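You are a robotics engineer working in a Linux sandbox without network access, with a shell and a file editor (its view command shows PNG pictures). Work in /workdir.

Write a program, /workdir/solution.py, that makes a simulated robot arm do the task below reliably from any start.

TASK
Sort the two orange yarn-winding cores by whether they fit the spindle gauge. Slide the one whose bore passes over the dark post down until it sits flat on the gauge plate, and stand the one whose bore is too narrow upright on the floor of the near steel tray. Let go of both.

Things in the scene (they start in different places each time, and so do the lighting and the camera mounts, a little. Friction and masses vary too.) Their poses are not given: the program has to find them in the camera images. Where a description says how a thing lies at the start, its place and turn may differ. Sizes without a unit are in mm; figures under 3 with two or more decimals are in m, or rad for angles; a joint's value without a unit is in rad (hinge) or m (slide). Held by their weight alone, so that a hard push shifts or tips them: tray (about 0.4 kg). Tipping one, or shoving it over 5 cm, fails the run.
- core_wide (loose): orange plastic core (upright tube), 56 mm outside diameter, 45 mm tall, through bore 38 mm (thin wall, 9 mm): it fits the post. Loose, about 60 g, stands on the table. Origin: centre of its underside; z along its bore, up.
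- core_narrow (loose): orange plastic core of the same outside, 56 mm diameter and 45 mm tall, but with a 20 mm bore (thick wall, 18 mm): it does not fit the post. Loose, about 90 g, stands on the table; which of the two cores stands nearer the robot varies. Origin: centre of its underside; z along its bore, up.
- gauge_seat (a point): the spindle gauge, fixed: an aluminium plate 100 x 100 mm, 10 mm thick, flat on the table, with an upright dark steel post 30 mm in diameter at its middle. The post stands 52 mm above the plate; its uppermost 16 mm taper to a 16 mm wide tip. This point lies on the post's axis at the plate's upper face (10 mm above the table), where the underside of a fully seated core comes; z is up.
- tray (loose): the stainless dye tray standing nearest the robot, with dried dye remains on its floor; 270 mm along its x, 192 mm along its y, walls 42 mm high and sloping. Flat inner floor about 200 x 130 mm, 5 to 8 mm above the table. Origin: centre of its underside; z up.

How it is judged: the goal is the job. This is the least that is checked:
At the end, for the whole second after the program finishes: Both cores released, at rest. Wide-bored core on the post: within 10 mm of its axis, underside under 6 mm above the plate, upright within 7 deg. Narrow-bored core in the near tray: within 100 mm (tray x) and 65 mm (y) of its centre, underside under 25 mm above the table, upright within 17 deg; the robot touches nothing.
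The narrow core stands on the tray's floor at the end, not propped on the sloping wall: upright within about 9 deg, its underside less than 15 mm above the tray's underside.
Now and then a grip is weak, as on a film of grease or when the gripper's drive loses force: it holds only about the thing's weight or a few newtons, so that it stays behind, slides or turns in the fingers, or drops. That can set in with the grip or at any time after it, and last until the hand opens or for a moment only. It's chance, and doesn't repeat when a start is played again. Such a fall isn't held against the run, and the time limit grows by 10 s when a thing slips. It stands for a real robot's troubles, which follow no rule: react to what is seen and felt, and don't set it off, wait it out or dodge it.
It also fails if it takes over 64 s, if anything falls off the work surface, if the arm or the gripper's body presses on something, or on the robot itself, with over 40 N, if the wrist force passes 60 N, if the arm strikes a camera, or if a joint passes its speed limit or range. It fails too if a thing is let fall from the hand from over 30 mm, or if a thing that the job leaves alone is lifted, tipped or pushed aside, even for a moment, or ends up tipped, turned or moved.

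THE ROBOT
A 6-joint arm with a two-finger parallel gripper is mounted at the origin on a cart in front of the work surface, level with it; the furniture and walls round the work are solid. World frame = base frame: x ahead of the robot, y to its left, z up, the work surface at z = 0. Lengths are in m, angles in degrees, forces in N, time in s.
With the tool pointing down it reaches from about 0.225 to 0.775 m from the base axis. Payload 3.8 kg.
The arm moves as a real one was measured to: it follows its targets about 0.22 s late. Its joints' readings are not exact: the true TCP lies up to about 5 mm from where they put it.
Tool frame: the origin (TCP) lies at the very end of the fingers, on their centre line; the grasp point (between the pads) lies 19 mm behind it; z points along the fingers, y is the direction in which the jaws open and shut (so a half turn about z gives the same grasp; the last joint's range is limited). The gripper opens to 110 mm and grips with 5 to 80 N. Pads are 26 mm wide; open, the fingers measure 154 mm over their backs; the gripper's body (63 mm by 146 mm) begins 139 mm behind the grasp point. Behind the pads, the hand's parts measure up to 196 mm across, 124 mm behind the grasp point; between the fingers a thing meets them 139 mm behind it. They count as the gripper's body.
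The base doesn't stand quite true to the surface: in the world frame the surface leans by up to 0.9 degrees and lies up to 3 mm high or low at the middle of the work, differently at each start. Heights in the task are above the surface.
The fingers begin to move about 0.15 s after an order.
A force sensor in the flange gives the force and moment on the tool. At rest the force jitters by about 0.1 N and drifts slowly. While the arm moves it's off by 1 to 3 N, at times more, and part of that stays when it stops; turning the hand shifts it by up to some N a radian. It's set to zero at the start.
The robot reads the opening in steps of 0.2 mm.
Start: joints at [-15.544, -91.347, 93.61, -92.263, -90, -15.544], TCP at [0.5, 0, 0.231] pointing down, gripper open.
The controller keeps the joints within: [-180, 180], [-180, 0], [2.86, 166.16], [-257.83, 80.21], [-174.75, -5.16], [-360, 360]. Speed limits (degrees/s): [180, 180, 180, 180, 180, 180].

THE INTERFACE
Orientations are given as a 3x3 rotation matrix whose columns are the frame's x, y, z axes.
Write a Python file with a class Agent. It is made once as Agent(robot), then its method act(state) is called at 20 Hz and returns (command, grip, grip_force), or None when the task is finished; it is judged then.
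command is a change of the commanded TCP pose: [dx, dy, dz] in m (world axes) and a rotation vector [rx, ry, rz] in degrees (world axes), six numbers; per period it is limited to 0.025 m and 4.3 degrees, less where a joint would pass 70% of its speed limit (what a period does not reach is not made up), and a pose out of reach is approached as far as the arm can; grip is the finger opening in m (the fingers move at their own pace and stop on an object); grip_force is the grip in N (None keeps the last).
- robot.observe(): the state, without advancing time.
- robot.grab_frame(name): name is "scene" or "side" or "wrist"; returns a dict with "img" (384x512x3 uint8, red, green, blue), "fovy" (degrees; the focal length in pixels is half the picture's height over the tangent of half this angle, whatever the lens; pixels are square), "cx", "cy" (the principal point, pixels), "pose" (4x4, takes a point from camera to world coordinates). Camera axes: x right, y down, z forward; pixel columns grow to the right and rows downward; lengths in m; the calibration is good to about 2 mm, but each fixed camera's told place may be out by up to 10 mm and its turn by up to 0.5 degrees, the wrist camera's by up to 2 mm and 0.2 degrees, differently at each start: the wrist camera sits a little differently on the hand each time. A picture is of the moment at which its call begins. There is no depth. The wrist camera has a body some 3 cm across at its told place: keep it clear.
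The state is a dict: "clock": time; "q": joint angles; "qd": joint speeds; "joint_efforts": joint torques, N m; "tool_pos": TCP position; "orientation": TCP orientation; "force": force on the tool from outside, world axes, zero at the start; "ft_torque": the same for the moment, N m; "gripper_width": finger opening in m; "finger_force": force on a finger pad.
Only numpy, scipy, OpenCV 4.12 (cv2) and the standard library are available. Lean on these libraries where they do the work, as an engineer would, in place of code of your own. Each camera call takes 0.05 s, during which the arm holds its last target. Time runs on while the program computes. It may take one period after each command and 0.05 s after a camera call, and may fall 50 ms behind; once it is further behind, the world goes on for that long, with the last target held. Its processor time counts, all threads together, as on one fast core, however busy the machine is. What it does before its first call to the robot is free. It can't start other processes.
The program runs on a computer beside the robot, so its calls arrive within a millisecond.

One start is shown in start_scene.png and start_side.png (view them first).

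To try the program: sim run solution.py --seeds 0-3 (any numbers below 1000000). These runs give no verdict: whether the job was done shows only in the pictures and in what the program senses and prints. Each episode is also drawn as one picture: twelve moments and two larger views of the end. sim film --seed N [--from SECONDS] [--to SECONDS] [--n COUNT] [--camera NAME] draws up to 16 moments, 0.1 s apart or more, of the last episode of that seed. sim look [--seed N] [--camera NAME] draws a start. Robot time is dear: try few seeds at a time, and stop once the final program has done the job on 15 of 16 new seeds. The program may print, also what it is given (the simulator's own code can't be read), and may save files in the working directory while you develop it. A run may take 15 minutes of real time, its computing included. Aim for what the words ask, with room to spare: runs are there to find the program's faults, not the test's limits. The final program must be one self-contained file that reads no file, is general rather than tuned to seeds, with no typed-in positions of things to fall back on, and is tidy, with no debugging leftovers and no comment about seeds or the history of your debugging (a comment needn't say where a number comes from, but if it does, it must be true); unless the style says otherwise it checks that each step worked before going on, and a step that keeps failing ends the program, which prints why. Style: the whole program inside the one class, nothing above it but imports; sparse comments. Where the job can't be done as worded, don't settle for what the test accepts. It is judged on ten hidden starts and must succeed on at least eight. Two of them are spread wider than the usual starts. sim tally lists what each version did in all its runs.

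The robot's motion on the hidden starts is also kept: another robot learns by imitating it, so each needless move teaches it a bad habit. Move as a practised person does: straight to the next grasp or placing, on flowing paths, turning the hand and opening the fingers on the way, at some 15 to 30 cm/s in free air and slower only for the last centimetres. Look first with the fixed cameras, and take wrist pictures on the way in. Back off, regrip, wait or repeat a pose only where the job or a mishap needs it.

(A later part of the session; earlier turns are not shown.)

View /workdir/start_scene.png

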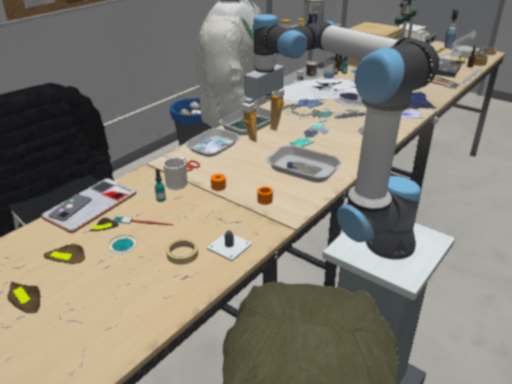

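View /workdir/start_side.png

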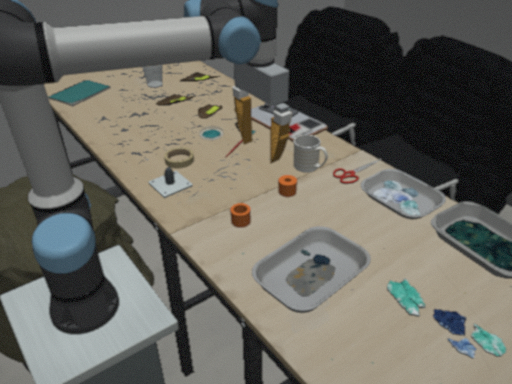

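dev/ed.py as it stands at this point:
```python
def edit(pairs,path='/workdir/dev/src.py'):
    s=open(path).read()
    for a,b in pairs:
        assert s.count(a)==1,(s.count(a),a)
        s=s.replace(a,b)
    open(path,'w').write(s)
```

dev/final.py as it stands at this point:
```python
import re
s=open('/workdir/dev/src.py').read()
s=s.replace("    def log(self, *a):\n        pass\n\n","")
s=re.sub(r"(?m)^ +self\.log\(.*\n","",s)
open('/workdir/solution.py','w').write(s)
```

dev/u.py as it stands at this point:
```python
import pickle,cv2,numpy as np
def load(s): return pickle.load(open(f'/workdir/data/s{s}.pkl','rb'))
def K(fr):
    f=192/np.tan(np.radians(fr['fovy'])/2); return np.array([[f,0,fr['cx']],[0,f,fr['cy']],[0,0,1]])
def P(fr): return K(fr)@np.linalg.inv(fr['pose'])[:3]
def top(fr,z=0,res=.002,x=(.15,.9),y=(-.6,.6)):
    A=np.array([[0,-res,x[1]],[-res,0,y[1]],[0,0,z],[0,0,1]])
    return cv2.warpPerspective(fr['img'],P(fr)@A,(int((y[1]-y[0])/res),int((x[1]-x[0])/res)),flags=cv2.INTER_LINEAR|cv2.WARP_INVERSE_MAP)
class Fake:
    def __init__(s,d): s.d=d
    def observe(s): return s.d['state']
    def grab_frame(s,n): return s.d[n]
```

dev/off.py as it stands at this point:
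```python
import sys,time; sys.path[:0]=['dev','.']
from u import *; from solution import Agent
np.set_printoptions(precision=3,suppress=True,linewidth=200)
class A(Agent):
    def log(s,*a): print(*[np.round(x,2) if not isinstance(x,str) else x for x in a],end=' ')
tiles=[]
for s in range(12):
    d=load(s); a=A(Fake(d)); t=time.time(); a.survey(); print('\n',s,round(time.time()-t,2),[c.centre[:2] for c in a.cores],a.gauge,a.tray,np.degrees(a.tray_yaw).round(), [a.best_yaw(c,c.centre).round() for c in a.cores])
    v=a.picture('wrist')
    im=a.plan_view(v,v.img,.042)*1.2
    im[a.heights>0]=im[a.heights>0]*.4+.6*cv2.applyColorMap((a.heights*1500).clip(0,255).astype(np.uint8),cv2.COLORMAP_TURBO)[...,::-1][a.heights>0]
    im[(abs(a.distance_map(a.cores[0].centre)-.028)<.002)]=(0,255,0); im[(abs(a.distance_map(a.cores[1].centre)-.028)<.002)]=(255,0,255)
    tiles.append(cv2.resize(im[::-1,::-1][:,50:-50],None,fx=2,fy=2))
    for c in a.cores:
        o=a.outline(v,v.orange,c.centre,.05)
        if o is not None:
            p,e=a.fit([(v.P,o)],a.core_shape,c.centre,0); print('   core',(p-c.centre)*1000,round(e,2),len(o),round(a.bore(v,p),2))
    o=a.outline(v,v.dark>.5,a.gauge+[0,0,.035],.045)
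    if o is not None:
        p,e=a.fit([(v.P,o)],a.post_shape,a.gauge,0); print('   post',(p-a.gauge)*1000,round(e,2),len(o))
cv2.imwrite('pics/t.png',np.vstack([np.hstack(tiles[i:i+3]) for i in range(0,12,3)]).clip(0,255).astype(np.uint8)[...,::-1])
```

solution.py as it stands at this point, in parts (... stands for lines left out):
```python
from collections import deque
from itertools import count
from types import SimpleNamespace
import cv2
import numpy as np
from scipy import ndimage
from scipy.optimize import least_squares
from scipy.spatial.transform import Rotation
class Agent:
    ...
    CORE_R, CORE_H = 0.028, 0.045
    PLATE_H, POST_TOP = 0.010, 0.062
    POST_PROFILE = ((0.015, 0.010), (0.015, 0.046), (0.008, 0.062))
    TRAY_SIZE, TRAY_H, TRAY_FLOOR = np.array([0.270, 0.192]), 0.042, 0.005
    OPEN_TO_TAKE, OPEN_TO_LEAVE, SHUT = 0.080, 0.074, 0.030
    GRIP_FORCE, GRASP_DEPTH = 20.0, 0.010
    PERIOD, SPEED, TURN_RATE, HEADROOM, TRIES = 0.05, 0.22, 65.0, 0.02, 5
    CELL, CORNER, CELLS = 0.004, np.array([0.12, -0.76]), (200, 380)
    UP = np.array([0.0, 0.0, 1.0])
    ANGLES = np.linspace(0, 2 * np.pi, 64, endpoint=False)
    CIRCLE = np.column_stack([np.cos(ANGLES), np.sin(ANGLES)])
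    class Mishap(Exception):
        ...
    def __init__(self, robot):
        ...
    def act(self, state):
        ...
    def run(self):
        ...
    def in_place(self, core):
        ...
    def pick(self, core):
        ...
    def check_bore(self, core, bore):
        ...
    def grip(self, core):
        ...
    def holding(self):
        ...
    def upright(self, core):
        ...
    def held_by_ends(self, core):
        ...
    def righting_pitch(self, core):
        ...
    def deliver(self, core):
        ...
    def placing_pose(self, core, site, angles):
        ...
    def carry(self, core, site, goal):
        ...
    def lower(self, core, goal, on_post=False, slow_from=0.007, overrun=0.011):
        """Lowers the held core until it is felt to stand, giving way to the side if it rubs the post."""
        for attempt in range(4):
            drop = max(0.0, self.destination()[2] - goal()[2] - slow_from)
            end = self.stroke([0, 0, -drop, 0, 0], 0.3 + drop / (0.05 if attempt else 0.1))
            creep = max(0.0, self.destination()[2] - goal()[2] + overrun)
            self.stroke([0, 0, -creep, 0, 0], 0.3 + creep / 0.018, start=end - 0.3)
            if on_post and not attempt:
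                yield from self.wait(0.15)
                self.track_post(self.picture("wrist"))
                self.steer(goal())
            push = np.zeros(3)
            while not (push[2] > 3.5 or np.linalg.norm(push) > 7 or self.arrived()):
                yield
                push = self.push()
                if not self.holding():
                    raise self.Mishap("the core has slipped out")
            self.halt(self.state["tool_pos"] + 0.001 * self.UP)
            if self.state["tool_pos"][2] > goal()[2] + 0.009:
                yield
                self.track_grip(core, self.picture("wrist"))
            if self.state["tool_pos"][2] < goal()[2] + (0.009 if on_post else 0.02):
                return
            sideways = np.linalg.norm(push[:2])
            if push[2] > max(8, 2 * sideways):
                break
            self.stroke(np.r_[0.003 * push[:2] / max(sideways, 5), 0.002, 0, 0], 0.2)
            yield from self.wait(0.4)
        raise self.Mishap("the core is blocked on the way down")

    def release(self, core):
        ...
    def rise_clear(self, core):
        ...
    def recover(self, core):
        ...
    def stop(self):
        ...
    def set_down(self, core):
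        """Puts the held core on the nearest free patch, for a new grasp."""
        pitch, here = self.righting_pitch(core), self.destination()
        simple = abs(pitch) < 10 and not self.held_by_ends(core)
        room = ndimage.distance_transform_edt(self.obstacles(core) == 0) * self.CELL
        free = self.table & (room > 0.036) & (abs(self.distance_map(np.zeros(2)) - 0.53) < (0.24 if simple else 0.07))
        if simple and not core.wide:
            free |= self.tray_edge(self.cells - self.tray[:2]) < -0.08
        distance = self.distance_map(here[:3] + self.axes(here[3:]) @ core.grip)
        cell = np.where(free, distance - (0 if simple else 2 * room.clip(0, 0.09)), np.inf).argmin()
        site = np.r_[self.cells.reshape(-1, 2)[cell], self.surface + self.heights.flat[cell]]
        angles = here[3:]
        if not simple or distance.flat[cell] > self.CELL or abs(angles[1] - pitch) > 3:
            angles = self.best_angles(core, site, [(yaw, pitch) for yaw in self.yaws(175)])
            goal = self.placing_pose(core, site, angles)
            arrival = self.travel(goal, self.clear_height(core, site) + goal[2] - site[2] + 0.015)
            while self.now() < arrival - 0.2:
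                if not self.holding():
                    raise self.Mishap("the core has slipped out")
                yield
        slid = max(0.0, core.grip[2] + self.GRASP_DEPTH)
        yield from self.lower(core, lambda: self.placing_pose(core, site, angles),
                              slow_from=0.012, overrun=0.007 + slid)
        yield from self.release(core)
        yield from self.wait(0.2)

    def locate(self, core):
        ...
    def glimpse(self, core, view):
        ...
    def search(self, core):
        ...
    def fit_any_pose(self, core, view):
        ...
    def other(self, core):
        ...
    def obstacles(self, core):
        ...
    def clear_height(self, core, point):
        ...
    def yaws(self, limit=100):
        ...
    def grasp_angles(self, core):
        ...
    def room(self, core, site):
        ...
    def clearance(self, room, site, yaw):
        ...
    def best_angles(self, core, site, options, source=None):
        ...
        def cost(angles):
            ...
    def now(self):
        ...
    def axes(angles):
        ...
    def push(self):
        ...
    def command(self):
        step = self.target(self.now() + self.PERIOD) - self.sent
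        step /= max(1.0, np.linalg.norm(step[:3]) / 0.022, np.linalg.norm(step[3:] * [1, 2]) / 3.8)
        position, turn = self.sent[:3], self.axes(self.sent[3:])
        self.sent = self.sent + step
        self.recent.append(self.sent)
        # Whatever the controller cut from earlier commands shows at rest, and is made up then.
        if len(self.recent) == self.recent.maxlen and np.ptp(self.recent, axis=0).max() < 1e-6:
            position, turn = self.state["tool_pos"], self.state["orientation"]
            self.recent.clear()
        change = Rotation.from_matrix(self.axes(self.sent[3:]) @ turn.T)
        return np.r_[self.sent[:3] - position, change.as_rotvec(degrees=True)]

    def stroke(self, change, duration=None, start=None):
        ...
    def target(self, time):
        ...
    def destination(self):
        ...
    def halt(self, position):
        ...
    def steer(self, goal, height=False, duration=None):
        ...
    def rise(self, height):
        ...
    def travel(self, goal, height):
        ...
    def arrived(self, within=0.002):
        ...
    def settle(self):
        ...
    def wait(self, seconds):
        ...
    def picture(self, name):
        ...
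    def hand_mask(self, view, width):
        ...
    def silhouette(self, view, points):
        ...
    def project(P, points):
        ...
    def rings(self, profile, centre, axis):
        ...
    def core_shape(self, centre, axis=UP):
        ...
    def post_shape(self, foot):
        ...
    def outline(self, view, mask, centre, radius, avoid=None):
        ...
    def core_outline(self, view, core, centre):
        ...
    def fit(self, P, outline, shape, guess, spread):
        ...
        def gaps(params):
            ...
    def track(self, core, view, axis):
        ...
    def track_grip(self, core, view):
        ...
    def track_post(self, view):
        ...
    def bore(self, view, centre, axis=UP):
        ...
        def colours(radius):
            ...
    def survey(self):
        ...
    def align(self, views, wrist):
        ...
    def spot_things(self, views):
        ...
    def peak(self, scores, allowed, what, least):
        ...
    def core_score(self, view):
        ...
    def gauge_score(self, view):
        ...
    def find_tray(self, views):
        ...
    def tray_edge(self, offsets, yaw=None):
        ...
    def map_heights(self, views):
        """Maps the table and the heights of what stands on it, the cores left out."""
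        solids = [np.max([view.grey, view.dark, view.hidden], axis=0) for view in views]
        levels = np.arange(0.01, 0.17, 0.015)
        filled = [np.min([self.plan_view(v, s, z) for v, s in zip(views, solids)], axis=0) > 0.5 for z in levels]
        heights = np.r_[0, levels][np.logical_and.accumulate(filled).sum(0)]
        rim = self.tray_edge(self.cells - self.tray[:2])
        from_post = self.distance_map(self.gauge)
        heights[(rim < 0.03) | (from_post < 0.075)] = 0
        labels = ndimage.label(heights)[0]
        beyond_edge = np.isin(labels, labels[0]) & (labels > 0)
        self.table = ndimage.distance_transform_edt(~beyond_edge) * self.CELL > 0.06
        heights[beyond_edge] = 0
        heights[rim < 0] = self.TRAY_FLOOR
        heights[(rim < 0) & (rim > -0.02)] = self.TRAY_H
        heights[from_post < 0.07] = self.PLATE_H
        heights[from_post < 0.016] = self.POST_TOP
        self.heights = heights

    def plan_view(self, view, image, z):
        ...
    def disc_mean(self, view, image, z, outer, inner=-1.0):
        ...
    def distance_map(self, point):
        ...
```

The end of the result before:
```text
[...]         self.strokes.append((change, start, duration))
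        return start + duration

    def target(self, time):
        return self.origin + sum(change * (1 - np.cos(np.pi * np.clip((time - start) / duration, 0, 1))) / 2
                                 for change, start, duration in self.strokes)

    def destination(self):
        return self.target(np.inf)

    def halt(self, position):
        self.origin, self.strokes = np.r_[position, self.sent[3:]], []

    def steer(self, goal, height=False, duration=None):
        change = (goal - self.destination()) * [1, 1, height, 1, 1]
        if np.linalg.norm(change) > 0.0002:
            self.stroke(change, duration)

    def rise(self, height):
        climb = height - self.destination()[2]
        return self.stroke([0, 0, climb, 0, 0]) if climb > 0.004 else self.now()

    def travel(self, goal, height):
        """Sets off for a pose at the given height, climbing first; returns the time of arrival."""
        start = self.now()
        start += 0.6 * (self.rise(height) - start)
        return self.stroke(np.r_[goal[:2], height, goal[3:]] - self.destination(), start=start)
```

```bash
cd /workdir; python3 - <<'E'
import sys; sys.path.insert(0,'dev')
from ed import edit
edit([
("""            if self.state["tool_pos"][2] < goal()[2] + (0.009 if on_post else 0.02):
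                return
            sideways = np.linalg.norm(push[:2])
            if push[2] > max(8, 2 * sideways):
                break
""","""            sideways = np.linalg.norm(push[:2])
            firm = push[2] > max(8, 2 * sideways)
            if self.state["tool_pos"][2] < goal()[2] + (0.025 if firm and not on_post else 0.009):
                return
            if firm:
                break
"""),
("""        if len(self.recent) == self.recent.maxlen and np.ptp(self.recent, axis=0).max() < 1e-6:
            position, turn""","""        at_rest = len(self.recent) == self.recent.maxlen and np.ptp(self.recent, axis=0).max() < 1e-6
        if at_rest and (np.linalg.norm(position - self.state["tool_pos"]) > 0.002
                        or abs(turn - self.state["orientation"]).max() > 0.01):
            position, turn"""),
("""        solids = [np.max([view.grey, view.dark, view.hidden], axis=0) for view in views]
""","""        solids = []
        for view in views:
            red = view.img[..., 0].astype(np.uint8)
            shaded = cv2.GaussianBlur(red, None, 1) < 0.9 * cv2.medianBlur(red, 51)
            shaded = cv2.morphologyEx(shaded.astype(np.uint8), cv2.MORPH_CLOSE, np.ones((5, 5), np.uint8))
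            cores = ndimage.binary_dilation(view.orange, iterations=3)
            solids.append(np.max([view.grey, view.dark, view.hidden, shaded], axis=0) * ~cores)
"""),
])
E
python3 dev/final.py; cat > dev/off.py <<'E'
import sys,time; sys.path[:0]=['dev','.']
from u import *; from solution import Agent
np.set_printoptions(precision=3,suppress=True,linewidth=200)
tiles=[]
for s in range(12):
    d=load(s); a=Agent(Fake(d)); t=time.time(); a.survey(); print(s,round(time.time()-t,2),[c.centre[:2] for c in a.cores],a.gauge,a.tray,[a.grasp_angles(c) for c in a.cores],[round(a.clear_height(c,c.centre),3) for c in a.cores])
    v=a.picture('side')
    im=a.plan_view(v,v.img,.0)
    im[a.heights>0]=im[a.heights>0]*.3+.7*cv2.applyColorMap((a.heights*1500).clip(0,255).astype(np.uint8),cv2.COLORMAP_TURBO)[...,::-1][a.heights>0]
    im[~a.table]*=.5
    tiles.append(cv2.resize(im[::-1,::-1][:,50:-50],None,fx=2,fy=2))
cv2.imwrite('pics/t.png',np.vstack([np.hstack(tiles[i:i+3]) for i in range(0,12,3)]).clip(0,255).astype(np.uint8)[...,::-1])
E
python3 dev/off.py
```

View /workdir/pics/t.png

```text
0 0.28 [array([ 0.652, -0.044]), array([0.46 , 0.093])] [0.558 0.196 0.   ] [ 0.488 -0.212  0.   ] [array([50.,  0.]), array([-0.001,  0.   ])] [np.float64(0.02), np.float64(0.02)]
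1 0.26 [array([ 0.564, -0.103]), array([0.692, 0.008])] [0.591 0.212 0.   ] [ 0.436 -0.264  0.   ] [array([20.,  0.]), array([-0.,  0.])] [np.float64(0.062), np.float64(0.02)]
2 0.27 [array([0.603, 0.069]), array([0.492, 0.026])] [0.553 0.231 0.   ] [ 0.568 -0.164  0.   ] [array([45.,  0.]), array([-0.,  0.])] [np.float64(0.065), np.float64(0.062)]
3 0.27 [array([0.712, 0.035]), array([ 0.56 , -0.067])] [0.518 0.264 0.   ] [ 0.48  -0.248  0.   ] [array([65.,  0.]), array([-0.,  0.])] [np.float64(0.065), np.float64(0.02)]
4 0.25 [array([ 0.688, -0.042]), array([ 0.424, -0.013])] [0.37  0.232 0.   ] [ 0.612 -0.232  0.   ] [array([75.,  0.]), array([-0.,  0.])] [np.float64(0.065), np.float64(0.02)]
5 0.25 [array([0.628, 0.096]), array([0.433, 0.099])] [0.546 0.212 0.   ] [ 0.5   -0.284  0.   ] [array([60.,  0.]), array([-0.,  0.])] [np.float64(0.03), np.float64(0.02)]
6 0.26 [array([0.715, 0.044]), array([0.449, 0.022])] [0.6   0.235 0.   ] [ 0.468 -0.176  0.   ] [array([60.,  0.]), array([-0.,  0.])] [np.float64(0.065), np.float64(0.02)]
7 0.26 [array([ 0.559, -0.036]), array([0.708, 0.048])] [0.511 0.317 0.   ] [ 0.528 -0.244  0.   ] [array([35.,  0.]), array([-0.,  0.])] [np.float64(0.02), np.float64(0.065)]
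8 0.25 [array([0.602, 0.072]), array([ 0.555, -0.044])] [0.514 0.36  0.   ] [ 0.568 -0.28   0.   ] [array([45.,  0.]), array([-0.,  0.])] [np.float64(0.065), np.float64(0.02)]
9 0.26 [array([ 0.495, -0.01 ]), array([ 0.44 , -0.071])] [0.498 0.26  0.   ] [ 0.556 -0.224  0.   ] [array([25.,  0.]), array([10.,  0.])] [np.float64(0.065), np.float64(0.065)]
10 0.27 [array([ 0.552, -0.017]), array([ 0.607, -0.08 ])] [0.444 0.318 0.   ] [ 0.476 -0.276  0.   ] [array([85.,  0.]), array([-5.,  0.])] [np.float64(0.065), np.float64(0.065)]
11 0.26 [array([ 0.584, -0.006]), array([0.628, 0.068])] [0.418 0.22  0.   ] [ 0.46  -0.188  0.   ] [array([65.,  0.]), array([15.,  0.])] [np.float64(0.065), np.float64(0.065)]
```

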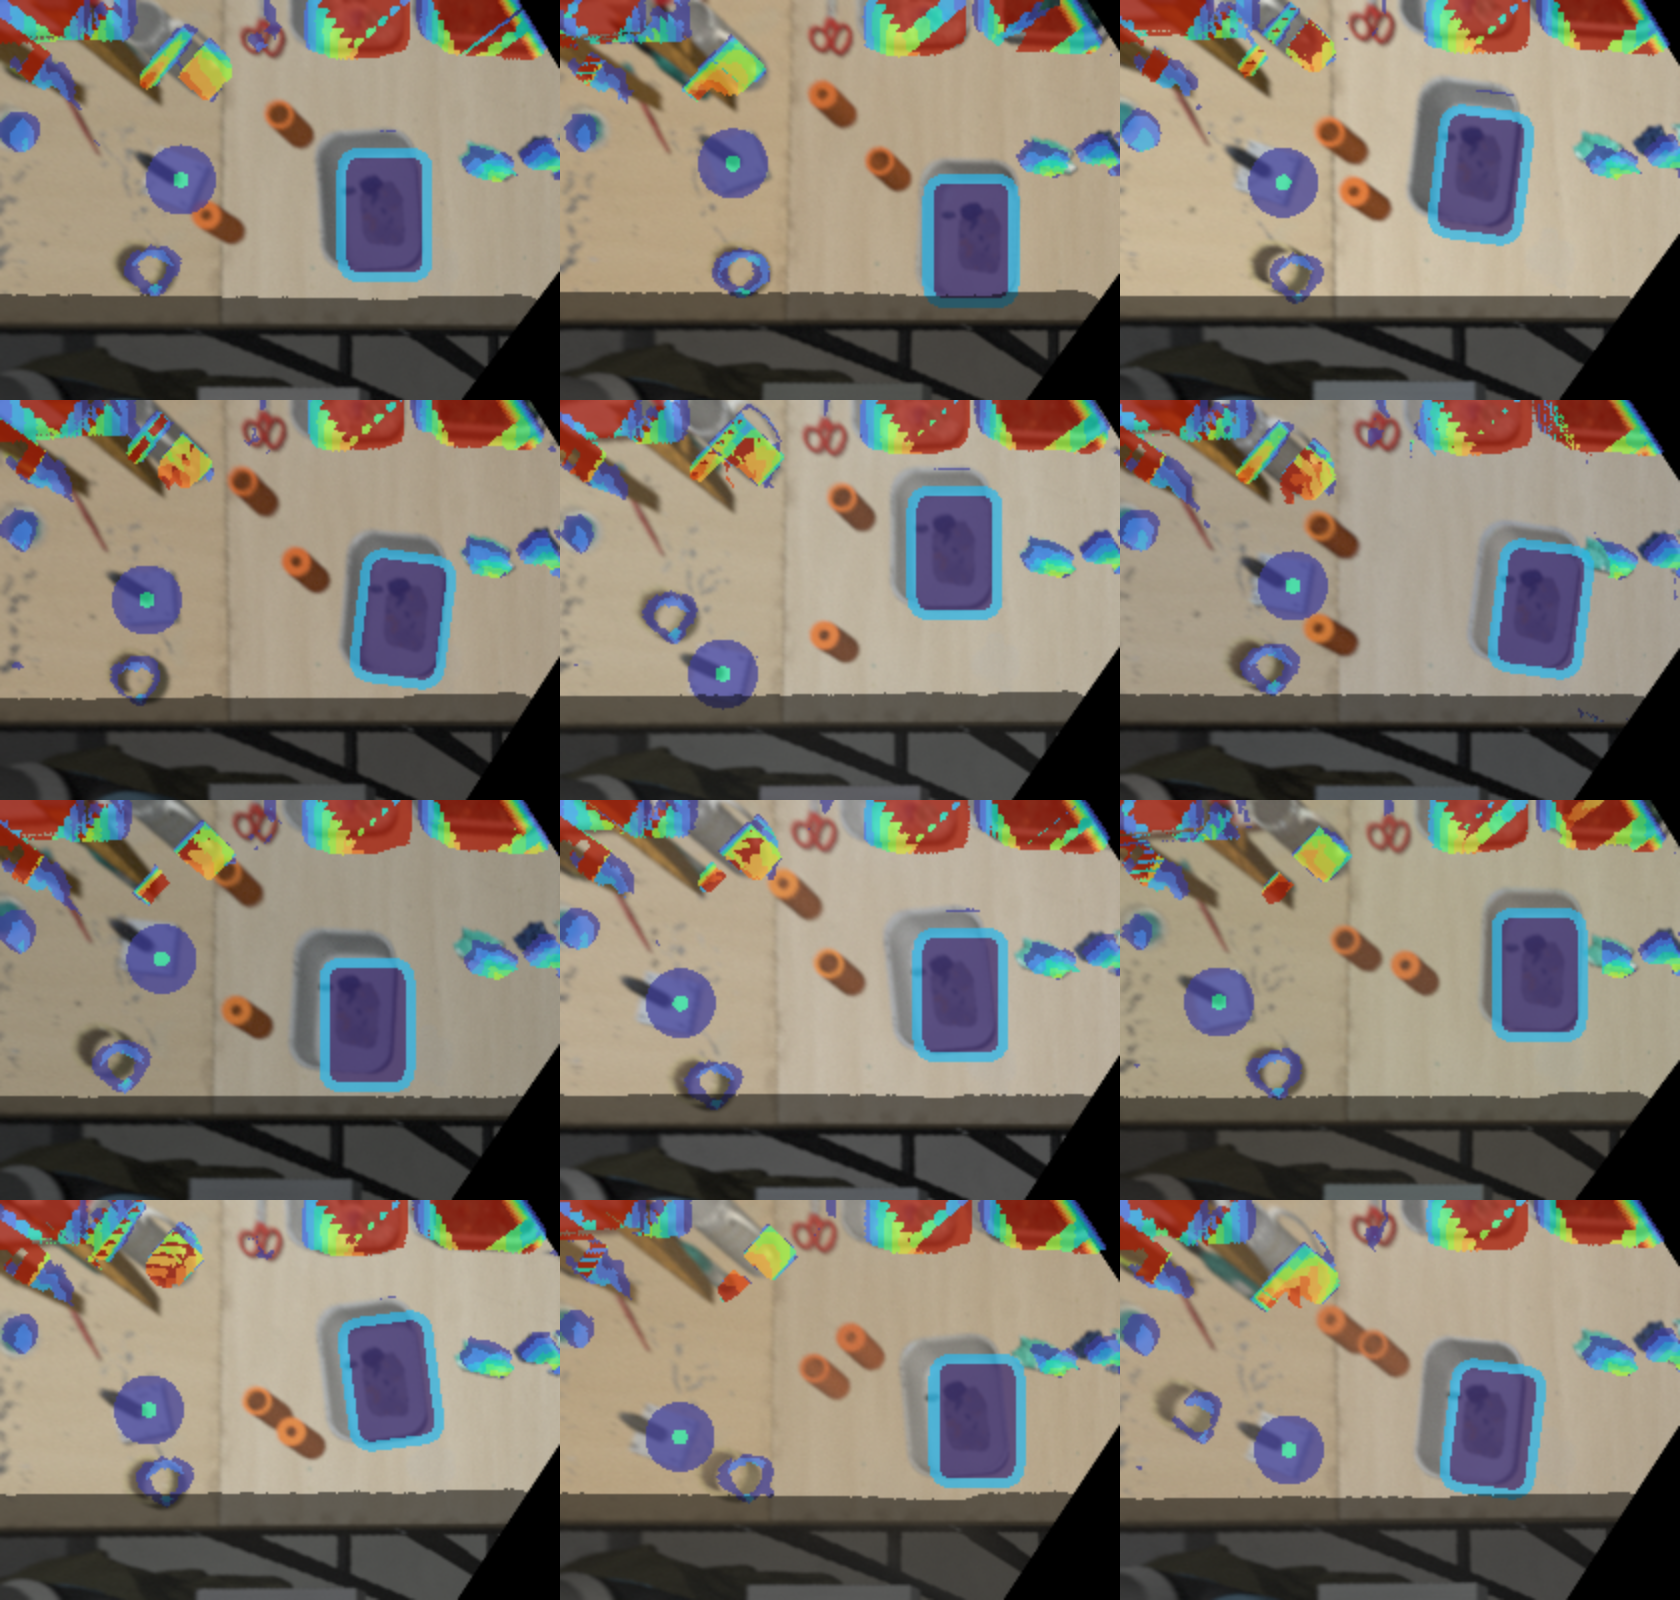

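```bash
cd /workdir; python3 - <<'E'
import sys; sys.path.insert(0,'dev')
from ed import edit
edit([("ndimage.distance_transform_edt(self.obstacles(core) == 0)","ndimage.distance_transform_edt(~ndimage.binary_fill_holes(self.obstacles(core)))")])
E
python3 dev/final.py; sim run solution.py --seeds 100-107 | tee dev/f1.log
cat > dev/ends.py <<'E'
import sys,re,cv2,numpy as np
fs=re.findall(r'seed (\d+) drawn, picture: (\S+)',open(sys.argv[1]).read())
ims=[]
for s,f in fs:
    im=cv2.imread(f)[675:].copy(); cv2.putText(im,s,(500,40),0,1.2,(0,0,255),3); ims.append(cv2.resize(im,None,fx=.8,fy=.8,interpolation=cv2.INTER_AREA))
if len(ims)%2: ims.append(ims[0]*0)
cv2.imwrite('pics/t.png',np.vstack([np.hstack(ims[i:i+2]) for i in range(0,len(ims),2)]))
E
python3 dev/ends.py dev/f1.log
```

View /workdir/pics/t.png

```text
seed 100: ran (15.04 s, 0.19 s of it while the program computed)
  peaks (forces smoothed over 0.04 s; joint_speed as a share of its limit): {'wrist_N': 26.8, 'joint_speed': 0.33}
  printed:
    Both cores are in place.
seed 101: ran (13.49 s, 0.19 s of it while the program computed)
  peaks (forces smoothed over 0.04 s; joint_speed as a share of its limit): {'wrist_N': 21.04, 'joint_speed': 0.19}
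  printed:
    Both cores are in place.
seed 102: ran (13.81 s, 0.21 s of it while the program computed)
  peaks (forces smoothed over 0.04 s; joint_speed as a share of its limit): {'wrist_N': 26.53, 'joint_speed': 0.19}
  printed:
    Both cores are in place.
seed 103: ran (14.44 s, 0.19 s of it while the program computed)
  peaks (forces smoothed over 0.04 s; joint_speed as a share of its limit): {'wrist_N': 25.26, 'joint_speed': 0.22}
  printed:
    Both cores are in place.
seed 104: ran (13.12 s, 0.17 s of it while the program computed)
  peaks (forces smoothed over 0.04 s; joint_speed as a share of its limit): {'wrist_N': 26.31, 'joint_speed': 0.24}
  printed:
    Both cores are in place.
seed 105: ran (13.26 s, 0.21 s of it while the program computed)
  peaks (forces smoothed over 0.04 s; joint_speed as a share of its limit): {'wrist_N': 25.45, 'joint_speed': 0.31}
  printed:
    Both cores are in place.
seed 106: ran (13.19 s, 0.19 s of it while the program computed)
  peaks (forces smoothed over 0.04 s; joint_speed as a share of its limit): {'wrist_N': 19.36, 'joint_speed': 0.2}
  printed:
    Both cores are in place.
seed 107: ran (13.94 s, 0.19 s of it while the program computed)
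  peaks (forces smoothed over 0.04 s; joint_speed as a share of its limit): {'wrist_N': 28.69, 'joint_speed': 0.3}
  printed:
    Both cores are in place.
seed 100 drawn, picture: /workdir/pics/film_53_100.png
seed 101 drawn, picture: /workdir/pics/film_53_101.png
seed 102 drawn, picture: /workdir/pics/film_53_102.png
seed 103 drawn, picture: /workdir/pics/film_53_103.png
seed 104 drawn, picture: /workdir/pics/film_53_104.png
seed 105 drawn, picture: /workdir/pics/film_53_105.png
seed 106 drawn, picture: /workdir/pics/film_53_106.png
seed 107 drawn, picture: /workdir/pics/film_53_107.png
8 run
```

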